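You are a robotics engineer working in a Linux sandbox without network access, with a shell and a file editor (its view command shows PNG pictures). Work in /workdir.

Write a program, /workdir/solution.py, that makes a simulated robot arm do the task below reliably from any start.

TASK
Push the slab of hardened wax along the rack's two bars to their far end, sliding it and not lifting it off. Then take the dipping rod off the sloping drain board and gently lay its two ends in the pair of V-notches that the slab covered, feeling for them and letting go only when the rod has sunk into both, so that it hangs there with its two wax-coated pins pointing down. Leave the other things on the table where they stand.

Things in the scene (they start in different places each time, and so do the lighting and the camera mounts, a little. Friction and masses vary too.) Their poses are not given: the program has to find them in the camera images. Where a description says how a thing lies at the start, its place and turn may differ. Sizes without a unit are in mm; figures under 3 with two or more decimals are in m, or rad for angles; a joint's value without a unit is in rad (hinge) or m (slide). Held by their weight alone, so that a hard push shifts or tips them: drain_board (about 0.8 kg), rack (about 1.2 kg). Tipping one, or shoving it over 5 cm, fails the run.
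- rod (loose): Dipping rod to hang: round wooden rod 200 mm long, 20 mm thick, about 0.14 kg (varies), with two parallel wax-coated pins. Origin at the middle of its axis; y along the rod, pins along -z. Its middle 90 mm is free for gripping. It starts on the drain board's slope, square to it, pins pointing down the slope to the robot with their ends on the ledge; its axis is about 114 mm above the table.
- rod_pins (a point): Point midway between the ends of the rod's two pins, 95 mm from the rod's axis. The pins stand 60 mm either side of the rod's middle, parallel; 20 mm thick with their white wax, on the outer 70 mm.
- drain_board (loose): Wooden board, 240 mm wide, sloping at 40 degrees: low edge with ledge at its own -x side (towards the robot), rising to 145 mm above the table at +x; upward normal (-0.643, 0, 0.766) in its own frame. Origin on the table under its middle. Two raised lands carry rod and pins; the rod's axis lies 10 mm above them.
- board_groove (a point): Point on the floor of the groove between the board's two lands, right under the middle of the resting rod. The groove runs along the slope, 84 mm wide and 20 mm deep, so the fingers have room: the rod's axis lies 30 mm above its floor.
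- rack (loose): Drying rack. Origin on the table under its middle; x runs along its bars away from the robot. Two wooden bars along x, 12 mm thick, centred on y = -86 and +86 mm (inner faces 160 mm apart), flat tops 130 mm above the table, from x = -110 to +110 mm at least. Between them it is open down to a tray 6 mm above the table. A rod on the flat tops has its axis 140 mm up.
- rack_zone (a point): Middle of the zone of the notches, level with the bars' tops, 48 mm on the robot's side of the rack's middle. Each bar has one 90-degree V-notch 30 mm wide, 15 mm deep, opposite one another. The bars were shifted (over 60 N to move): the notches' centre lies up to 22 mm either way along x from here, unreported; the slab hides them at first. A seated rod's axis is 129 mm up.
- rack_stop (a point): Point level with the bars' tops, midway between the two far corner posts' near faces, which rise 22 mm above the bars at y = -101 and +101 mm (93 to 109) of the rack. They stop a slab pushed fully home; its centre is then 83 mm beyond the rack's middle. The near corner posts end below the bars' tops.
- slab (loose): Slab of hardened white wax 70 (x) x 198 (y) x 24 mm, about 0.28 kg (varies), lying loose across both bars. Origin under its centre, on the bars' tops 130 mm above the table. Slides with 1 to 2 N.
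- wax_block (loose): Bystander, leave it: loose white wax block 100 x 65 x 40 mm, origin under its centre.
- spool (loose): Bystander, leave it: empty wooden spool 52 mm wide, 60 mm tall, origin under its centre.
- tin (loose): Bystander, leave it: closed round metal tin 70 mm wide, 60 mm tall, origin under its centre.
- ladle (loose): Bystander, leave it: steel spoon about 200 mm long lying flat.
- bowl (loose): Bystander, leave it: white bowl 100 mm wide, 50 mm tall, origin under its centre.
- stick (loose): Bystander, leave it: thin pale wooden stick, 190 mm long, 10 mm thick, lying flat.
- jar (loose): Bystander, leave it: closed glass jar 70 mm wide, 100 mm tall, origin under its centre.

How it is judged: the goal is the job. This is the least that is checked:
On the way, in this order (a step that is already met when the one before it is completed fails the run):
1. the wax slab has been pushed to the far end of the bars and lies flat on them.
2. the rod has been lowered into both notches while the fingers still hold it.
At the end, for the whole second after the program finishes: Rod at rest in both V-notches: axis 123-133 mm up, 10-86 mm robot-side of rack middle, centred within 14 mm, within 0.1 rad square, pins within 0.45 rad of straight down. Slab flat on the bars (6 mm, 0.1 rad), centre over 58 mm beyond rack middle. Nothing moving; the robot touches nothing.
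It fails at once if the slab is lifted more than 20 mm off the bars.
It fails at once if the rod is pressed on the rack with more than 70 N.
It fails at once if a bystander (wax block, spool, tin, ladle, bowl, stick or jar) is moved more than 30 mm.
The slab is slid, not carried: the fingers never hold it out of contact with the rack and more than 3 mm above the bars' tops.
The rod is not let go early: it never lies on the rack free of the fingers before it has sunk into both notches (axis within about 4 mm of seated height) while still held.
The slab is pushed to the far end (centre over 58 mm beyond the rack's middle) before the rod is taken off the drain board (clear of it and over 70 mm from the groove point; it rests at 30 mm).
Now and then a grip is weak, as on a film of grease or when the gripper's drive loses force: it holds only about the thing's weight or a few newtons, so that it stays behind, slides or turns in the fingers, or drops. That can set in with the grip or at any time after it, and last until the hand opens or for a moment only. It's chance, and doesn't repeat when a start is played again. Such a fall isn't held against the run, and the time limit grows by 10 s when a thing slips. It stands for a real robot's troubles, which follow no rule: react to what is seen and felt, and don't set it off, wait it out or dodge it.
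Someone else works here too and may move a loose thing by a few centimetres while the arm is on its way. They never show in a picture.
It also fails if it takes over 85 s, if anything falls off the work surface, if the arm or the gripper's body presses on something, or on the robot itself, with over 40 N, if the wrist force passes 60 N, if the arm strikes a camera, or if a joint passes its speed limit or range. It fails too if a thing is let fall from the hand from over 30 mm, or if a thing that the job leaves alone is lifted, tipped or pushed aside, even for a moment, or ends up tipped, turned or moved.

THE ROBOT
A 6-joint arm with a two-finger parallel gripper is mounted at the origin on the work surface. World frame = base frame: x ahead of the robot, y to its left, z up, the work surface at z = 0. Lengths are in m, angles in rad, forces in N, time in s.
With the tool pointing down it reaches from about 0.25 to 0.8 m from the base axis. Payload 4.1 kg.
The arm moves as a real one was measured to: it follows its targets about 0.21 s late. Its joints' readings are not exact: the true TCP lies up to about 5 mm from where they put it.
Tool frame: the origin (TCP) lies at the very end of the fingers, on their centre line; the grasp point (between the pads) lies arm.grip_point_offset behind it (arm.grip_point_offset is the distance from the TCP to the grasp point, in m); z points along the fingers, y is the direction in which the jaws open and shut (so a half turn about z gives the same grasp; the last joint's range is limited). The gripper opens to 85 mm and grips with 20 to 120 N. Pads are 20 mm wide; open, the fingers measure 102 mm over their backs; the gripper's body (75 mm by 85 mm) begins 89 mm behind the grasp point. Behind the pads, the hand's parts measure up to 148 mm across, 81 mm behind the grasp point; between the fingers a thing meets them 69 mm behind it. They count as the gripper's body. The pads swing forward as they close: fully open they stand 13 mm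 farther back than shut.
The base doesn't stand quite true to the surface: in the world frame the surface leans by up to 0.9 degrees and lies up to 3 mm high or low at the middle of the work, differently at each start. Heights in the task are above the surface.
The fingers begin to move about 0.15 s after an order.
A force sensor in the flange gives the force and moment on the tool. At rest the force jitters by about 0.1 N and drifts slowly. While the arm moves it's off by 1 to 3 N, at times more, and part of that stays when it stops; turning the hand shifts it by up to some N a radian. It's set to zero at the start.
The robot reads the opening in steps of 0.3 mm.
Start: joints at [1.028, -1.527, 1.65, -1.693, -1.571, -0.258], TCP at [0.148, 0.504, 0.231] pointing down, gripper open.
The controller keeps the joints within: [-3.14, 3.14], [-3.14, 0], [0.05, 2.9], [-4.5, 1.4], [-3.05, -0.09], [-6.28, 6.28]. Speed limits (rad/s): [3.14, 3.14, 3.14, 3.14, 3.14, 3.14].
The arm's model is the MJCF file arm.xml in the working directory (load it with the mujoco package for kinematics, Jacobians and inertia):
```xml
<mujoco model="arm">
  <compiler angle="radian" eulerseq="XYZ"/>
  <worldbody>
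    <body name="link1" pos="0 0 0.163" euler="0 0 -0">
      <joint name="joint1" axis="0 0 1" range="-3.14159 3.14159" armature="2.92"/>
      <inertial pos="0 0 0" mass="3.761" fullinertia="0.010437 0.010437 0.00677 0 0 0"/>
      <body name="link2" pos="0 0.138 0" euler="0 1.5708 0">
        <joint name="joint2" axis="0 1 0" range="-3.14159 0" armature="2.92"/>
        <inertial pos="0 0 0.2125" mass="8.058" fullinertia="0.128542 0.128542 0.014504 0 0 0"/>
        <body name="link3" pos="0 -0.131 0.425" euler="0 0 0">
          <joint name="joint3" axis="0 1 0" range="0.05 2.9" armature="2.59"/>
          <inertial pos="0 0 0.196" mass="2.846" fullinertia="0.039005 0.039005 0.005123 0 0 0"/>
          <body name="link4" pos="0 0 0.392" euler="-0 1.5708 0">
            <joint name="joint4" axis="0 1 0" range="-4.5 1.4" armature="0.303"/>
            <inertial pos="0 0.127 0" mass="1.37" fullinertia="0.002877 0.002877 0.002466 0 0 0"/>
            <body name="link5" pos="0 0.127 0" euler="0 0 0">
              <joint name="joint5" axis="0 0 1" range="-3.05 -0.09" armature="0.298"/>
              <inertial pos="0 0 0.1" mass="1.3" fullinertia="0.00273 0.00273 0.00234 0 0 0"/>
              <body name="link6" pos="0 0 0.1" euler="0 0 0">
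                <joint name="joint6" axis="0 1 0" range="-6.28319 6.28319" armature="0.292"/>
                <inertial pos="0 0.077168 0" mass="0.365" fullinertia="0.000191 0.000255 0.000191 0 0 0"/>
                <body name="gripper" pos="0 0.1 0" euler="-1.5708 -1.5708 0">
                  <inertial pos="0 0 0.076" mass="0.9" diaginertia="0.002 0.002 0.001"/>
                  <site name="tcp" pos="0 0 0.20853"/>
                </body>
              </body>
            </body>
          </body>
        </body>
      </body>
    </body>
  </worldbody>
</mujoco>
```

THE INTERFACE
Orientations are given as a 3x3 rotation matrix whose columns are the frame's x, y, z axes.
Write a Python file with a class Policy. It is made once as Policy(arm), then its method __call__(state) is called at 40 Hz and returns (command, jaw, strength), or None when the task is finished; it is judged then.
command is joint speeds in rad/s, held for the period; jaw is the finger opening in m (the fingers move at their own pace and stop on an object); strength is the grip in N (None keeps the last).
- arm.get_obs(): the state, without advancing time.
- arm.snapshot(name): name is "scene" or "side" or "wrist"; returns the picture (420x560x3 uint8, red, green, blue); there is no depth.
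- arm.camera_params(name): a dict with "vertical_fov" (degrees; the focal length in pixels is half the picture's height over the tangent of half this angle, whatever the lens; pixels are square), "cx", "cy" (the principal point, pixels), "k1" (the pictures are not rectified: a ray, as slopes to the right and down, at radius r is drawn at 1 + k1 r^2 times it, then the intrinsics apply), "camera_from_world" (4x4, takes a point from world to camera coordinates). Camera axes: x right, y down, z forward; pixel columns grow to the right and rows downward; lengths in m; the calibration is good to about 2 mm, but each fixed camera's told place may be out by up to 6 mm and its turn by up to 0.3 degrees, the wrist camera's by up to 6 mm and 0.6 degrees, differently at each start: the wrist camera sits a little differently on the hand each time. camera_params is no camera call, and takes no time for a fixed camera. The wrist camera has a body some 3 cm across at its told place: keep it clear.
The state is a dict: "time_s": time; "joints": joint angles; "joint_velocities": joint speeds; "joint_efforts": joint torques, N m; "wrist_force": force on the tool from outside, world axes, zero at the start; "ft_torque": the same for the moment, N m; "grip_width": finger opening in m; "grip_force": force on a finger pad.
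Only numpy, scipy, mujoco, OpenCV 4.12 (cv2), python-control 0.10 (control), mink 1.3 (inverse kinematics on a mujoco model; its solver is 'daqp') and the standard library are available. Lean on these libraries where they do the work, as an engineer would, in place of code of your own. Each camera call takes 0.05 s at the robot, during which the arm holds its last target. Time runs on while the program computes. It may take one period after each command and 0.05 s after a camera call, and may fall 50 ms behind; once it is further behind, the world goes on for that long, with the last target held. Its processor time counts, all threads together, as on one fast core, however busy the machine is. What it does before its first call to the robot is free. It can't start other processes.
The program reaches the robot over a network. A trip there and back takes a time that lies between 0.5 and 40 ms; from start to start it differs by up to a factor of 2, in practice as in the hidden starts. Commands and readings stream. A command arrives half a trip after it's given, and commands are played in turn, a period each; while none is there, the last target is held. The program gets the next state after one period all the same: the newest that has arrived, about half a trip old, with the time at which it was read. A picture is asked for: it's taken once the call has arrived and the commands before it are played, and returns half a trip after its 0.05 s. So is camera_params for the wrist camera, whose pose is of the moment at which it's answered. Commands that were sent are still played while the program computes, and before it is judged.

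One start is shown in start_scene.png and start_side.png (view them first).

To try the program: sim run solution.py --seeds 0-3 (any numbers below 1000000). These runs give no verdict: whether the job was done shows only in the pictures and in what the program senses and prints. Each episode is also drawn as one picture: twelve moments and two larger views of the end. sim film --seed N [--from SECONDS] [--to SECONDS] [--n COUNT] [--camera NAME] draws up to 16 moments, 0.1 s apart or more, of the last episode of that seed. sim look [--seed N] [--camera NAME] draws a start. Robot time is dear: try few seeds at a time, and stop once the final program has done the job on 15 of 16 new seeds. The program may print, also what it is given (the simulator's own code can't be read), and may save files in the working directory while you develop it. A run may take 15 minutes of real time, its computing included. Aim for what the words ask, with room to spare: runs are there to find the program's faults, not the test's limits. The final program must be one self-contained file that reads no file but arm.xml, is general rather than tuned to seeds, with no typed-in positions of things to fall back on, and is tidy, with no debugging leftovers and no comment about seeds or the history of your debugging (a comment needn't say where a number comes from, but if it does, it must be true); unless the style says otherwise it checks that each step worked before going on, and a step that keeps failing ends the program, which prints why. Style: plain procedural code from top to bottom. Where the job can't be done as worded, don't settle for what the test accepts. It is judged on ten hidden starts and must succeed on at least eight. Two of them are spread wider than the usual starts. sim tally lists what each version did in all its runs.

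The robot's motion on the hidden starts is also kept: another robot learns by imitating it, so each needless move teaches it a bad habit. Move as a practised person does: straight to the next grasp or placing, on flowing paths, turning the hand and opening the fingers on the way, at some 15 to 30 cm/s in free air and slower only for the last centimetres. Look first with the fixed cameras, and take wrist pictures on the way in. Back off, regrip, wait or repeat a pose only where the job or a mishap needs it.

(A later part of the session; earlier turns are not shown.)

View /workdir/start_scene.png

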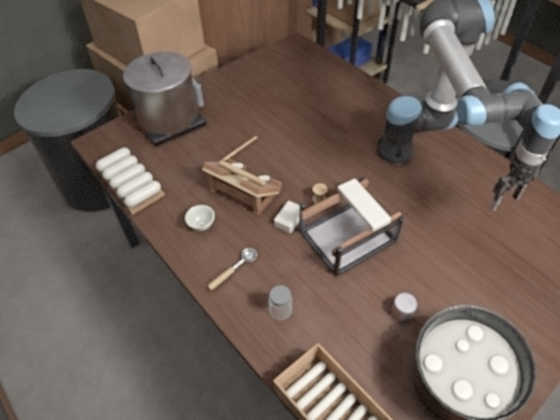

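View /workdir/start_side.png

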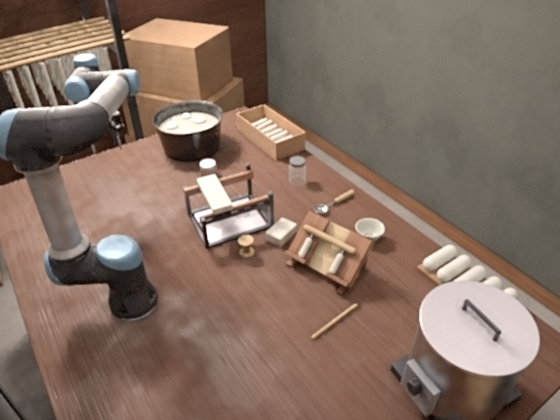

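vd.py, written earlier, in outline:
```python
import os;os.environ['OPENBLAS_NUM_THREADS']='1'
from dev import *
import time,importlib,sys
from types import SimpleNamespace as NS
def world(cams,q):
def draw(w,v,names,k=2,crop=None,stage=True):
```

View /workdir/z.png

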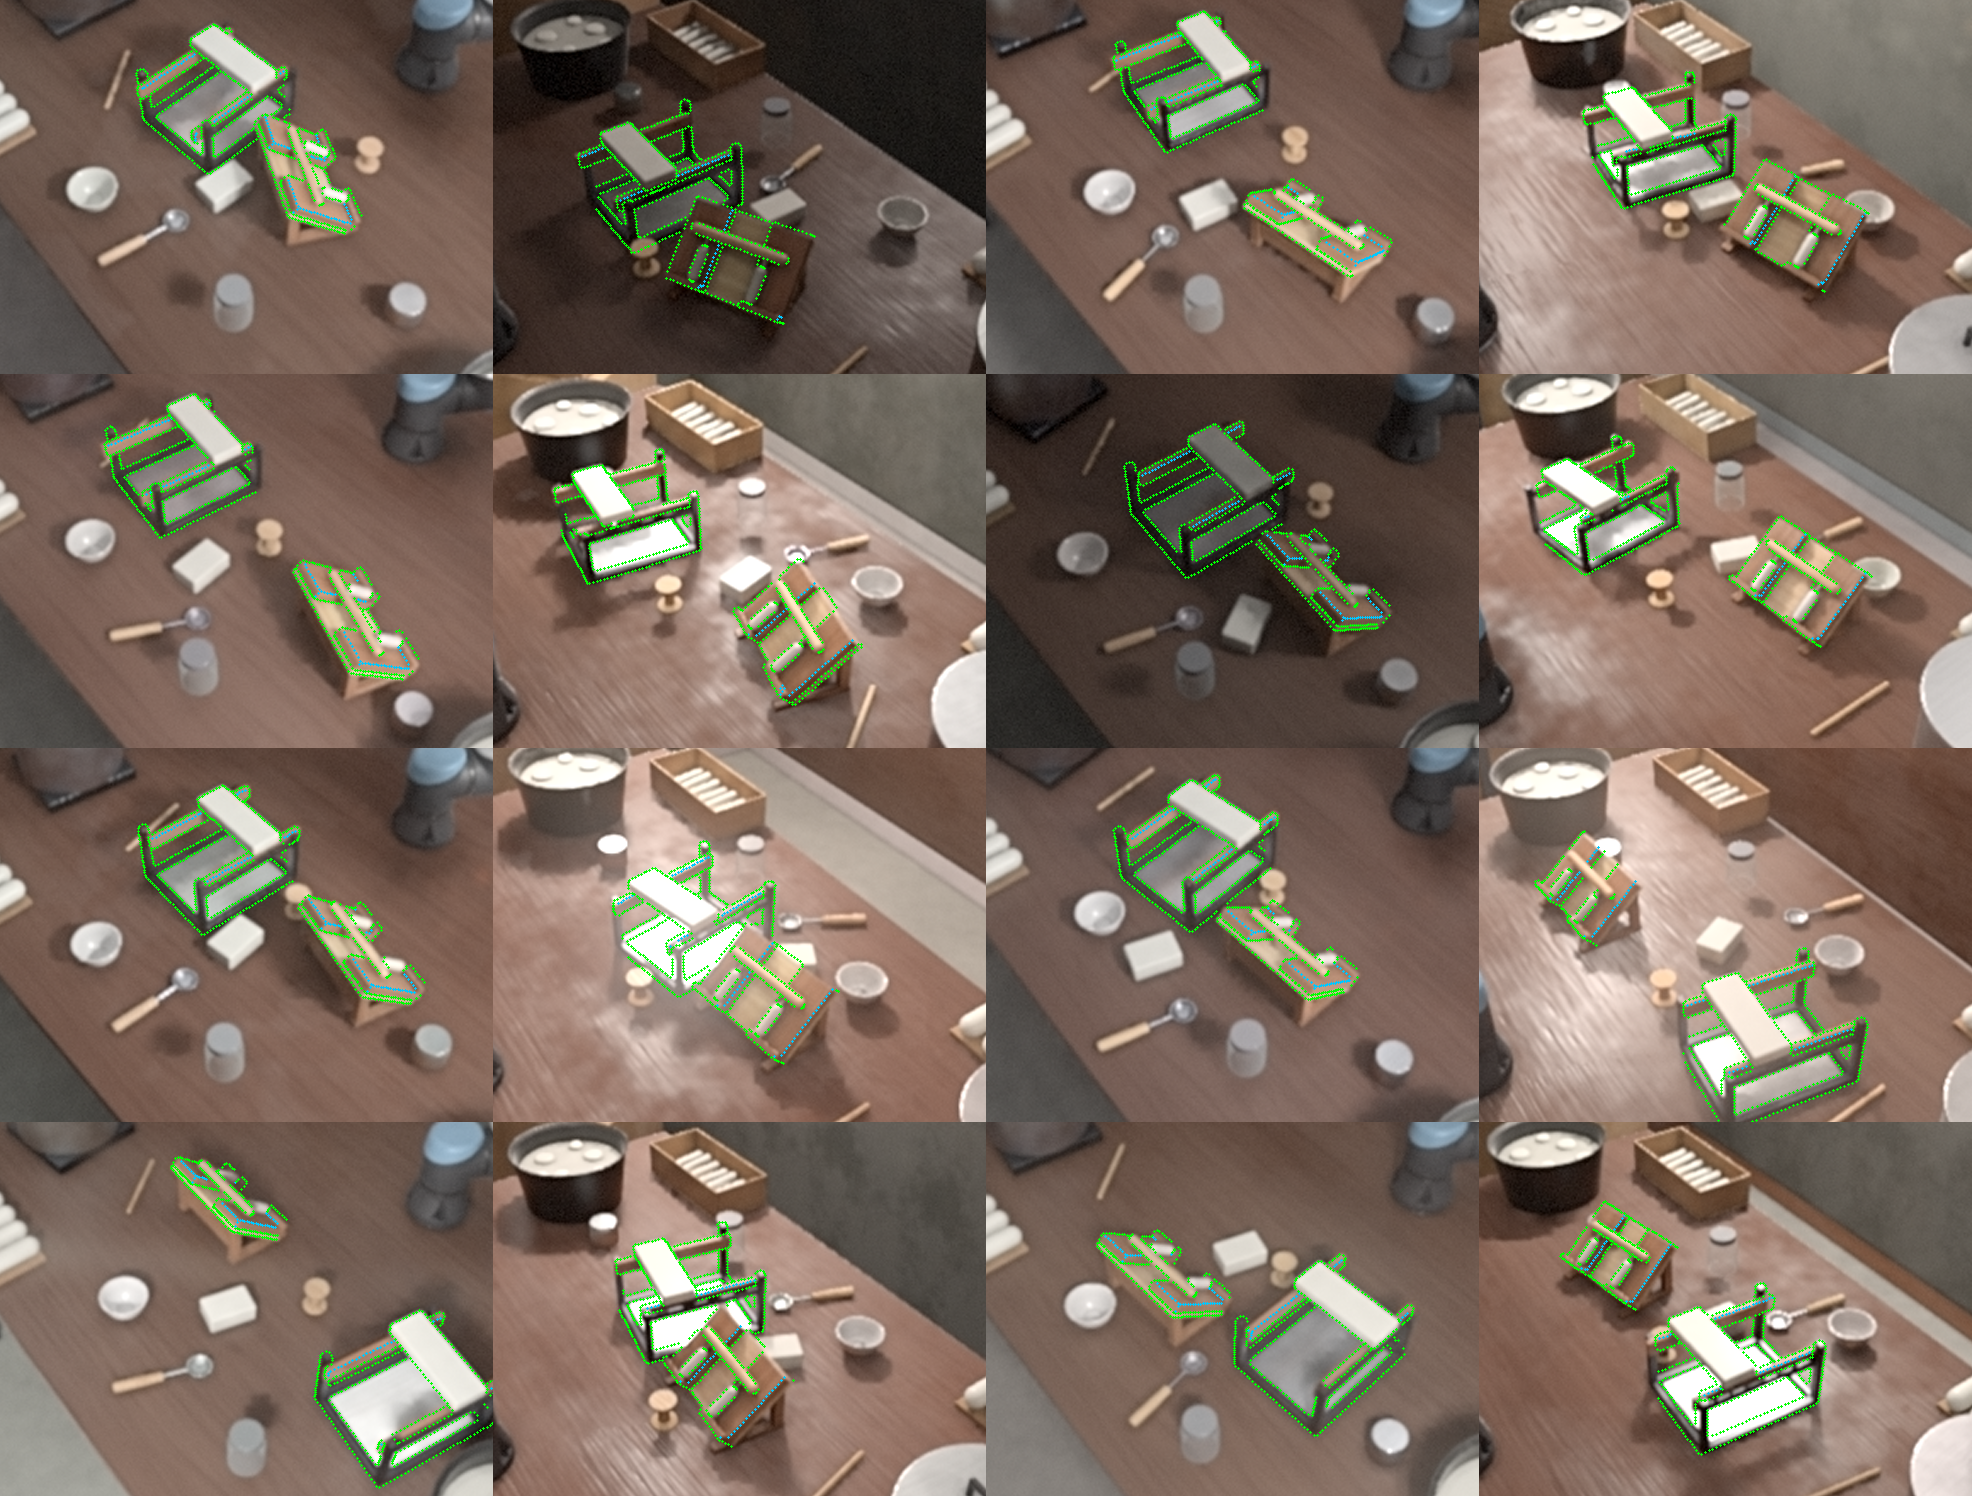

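```bash
cd /workdir; cat > a2.py <<'E'
from vd import *
import cProfile
log,pics=pickle.load(open('data/survey.pkl','rb'))
q=pics[0][4]['joints'];w=world({p[0]:p[2] for p in pics[:3]},q);w0=w.local['wrist'].copy()
V=[S.make_view(p[0],p[1],p[4]['joints'],p[4]['grip_width']) for p in pics]
pr=cProfile.Profile();pr.runcall(S.survey,w,V[:2]);import pstats;pstats.Stats(pr).sort_stats('tottime').print_stats(8)
T=[]
print(S.fit(w,V[2],S.FINGERS,(16,8,4,2)));T.append(draw(w,V[2],S.FINGERS,1.7,stage=False))
for i in (5,9,10,11,13,14,15,16):
  n=(S.RACK if i<12 else S.BOARD)+S.FINGERS;t=time.process_time()
  r=S.fit(w,V[i],n);d=np.linalg.inv(w0)@w.local['wrist']
  print(i,round(time.process_time()-t,3),np.round(list(r.values()),2),xy(S.pose(w,n[0])),xy(w.local['bars'])[0],d[:3,3]*1e3,cv2.Rodrigues(d[:3,:3])[0].ravel()*57.3)
  if i in(5,9,11,14,16):T.append(draw(w,V[i],n,1.7,stage=False))
sheet(T,2)
E
python a2.py
```

View /workdir/z.png

```text
rack 0.56 [array([0.86, 0.85, 0.98]), array([0.64, 0.79, 0.69])]
board 0.57 [array([0.87, 1.  ]), array([0.66, 0.91])]
         80995 function calls (76585 primitive calls) in 1.187 seconds

   Ordered by: internal time
   List reduced from 231 to 8 due to restriction <8>

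   ncalls  tottime  percall  cumtime  percall filename:lineno(function)
      104    0.477    0.005    0.477    0.005 {built-in method mujoco._functions.mj_multiRay}
      252    0.123    0.000    0.123    0.000 {remap}
      104    0.087    0.001    0.750    0.007 /workdir/p1.py:276(visible_edges)
     1618    0.068    0.000    0.068    0.000 {method 'reduce' of 'numpy.ufunc' objects}
      100    0.063    0.001    1.022    0.010 /workdir/p1.py:367(match)
      332    0.053    0.000    0.053    0.000 /workdir/p1.py:243(project)
5878/1910    0.026    0.000    0.039    0.000 /workdir/p1.py:190(pose)
      606    0.019    0.000    0.019    0.000 /workdir/p1.py:47(apply)


{'left': np.float64(1.0), 'right': np.float64(0.5)}
5 0.031 [0.4  0.9  0.74 0.14 0.33] [480.7 125.5  -1.2  -2.2] -8.8 [ 1.7532 -5.1271  0.3267] [-0.3419  0.1367 -0.2783]
9 0.031 [0.24 0.65 0.15 0.43 1.  ] [486.1 125.3  -0.7  -2.3] -10.1 [ 2.1596 -6.4741  0.191 ] [-0.6829  0.0501 -0.2392]
10 0.031 [0.47 0.96 0.81 0.5  0.  ] [484.1 125.2  -3.6  -2.3] -9.9 [ 2.0819 -6.5781  2.7224] [-0.6143  0.0596 -0.1823]
11 0.03 [0.83 0.65 0.81 1.   0.62] [481.6 126.1  -3.4  -2.4] -9.8 [ 1.3432 -5.2146  1.6711] [-0.2246  0.3135 -0.0739]
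13 0.026 [0.75 0.87 0.43 0.5 ] [ 455.9 -187.4   -4.2   24.7] -9.8 [ 1.2845 -5.0559  1.4795] [-0.1927  0.3424 -0.0335]
14 0.025 [0.8  0.81 1.   0.67] [ 455.  -187.    -4.5   24.7] -9.7 [ 1.2734 -4.8767  1.4162] [-0.1499  0.3448 -0.0413]
15 0.022 [0.84 0.87 0.83 0.5 ] [ 454.7 -187.1   -4.8   24.6] -9.8 [ 1.3229 -4.7908  1.4612] [-0.1366  0.3322 -0.0037]
16 0.029 [0.85 0.87 0.   0.  ] [ 454.5 -187.3   -4.9   24.5] -9.7 [ 1.4231 -4.7663  1.6521] [-0.1342  0.2933 -0.0099]
```

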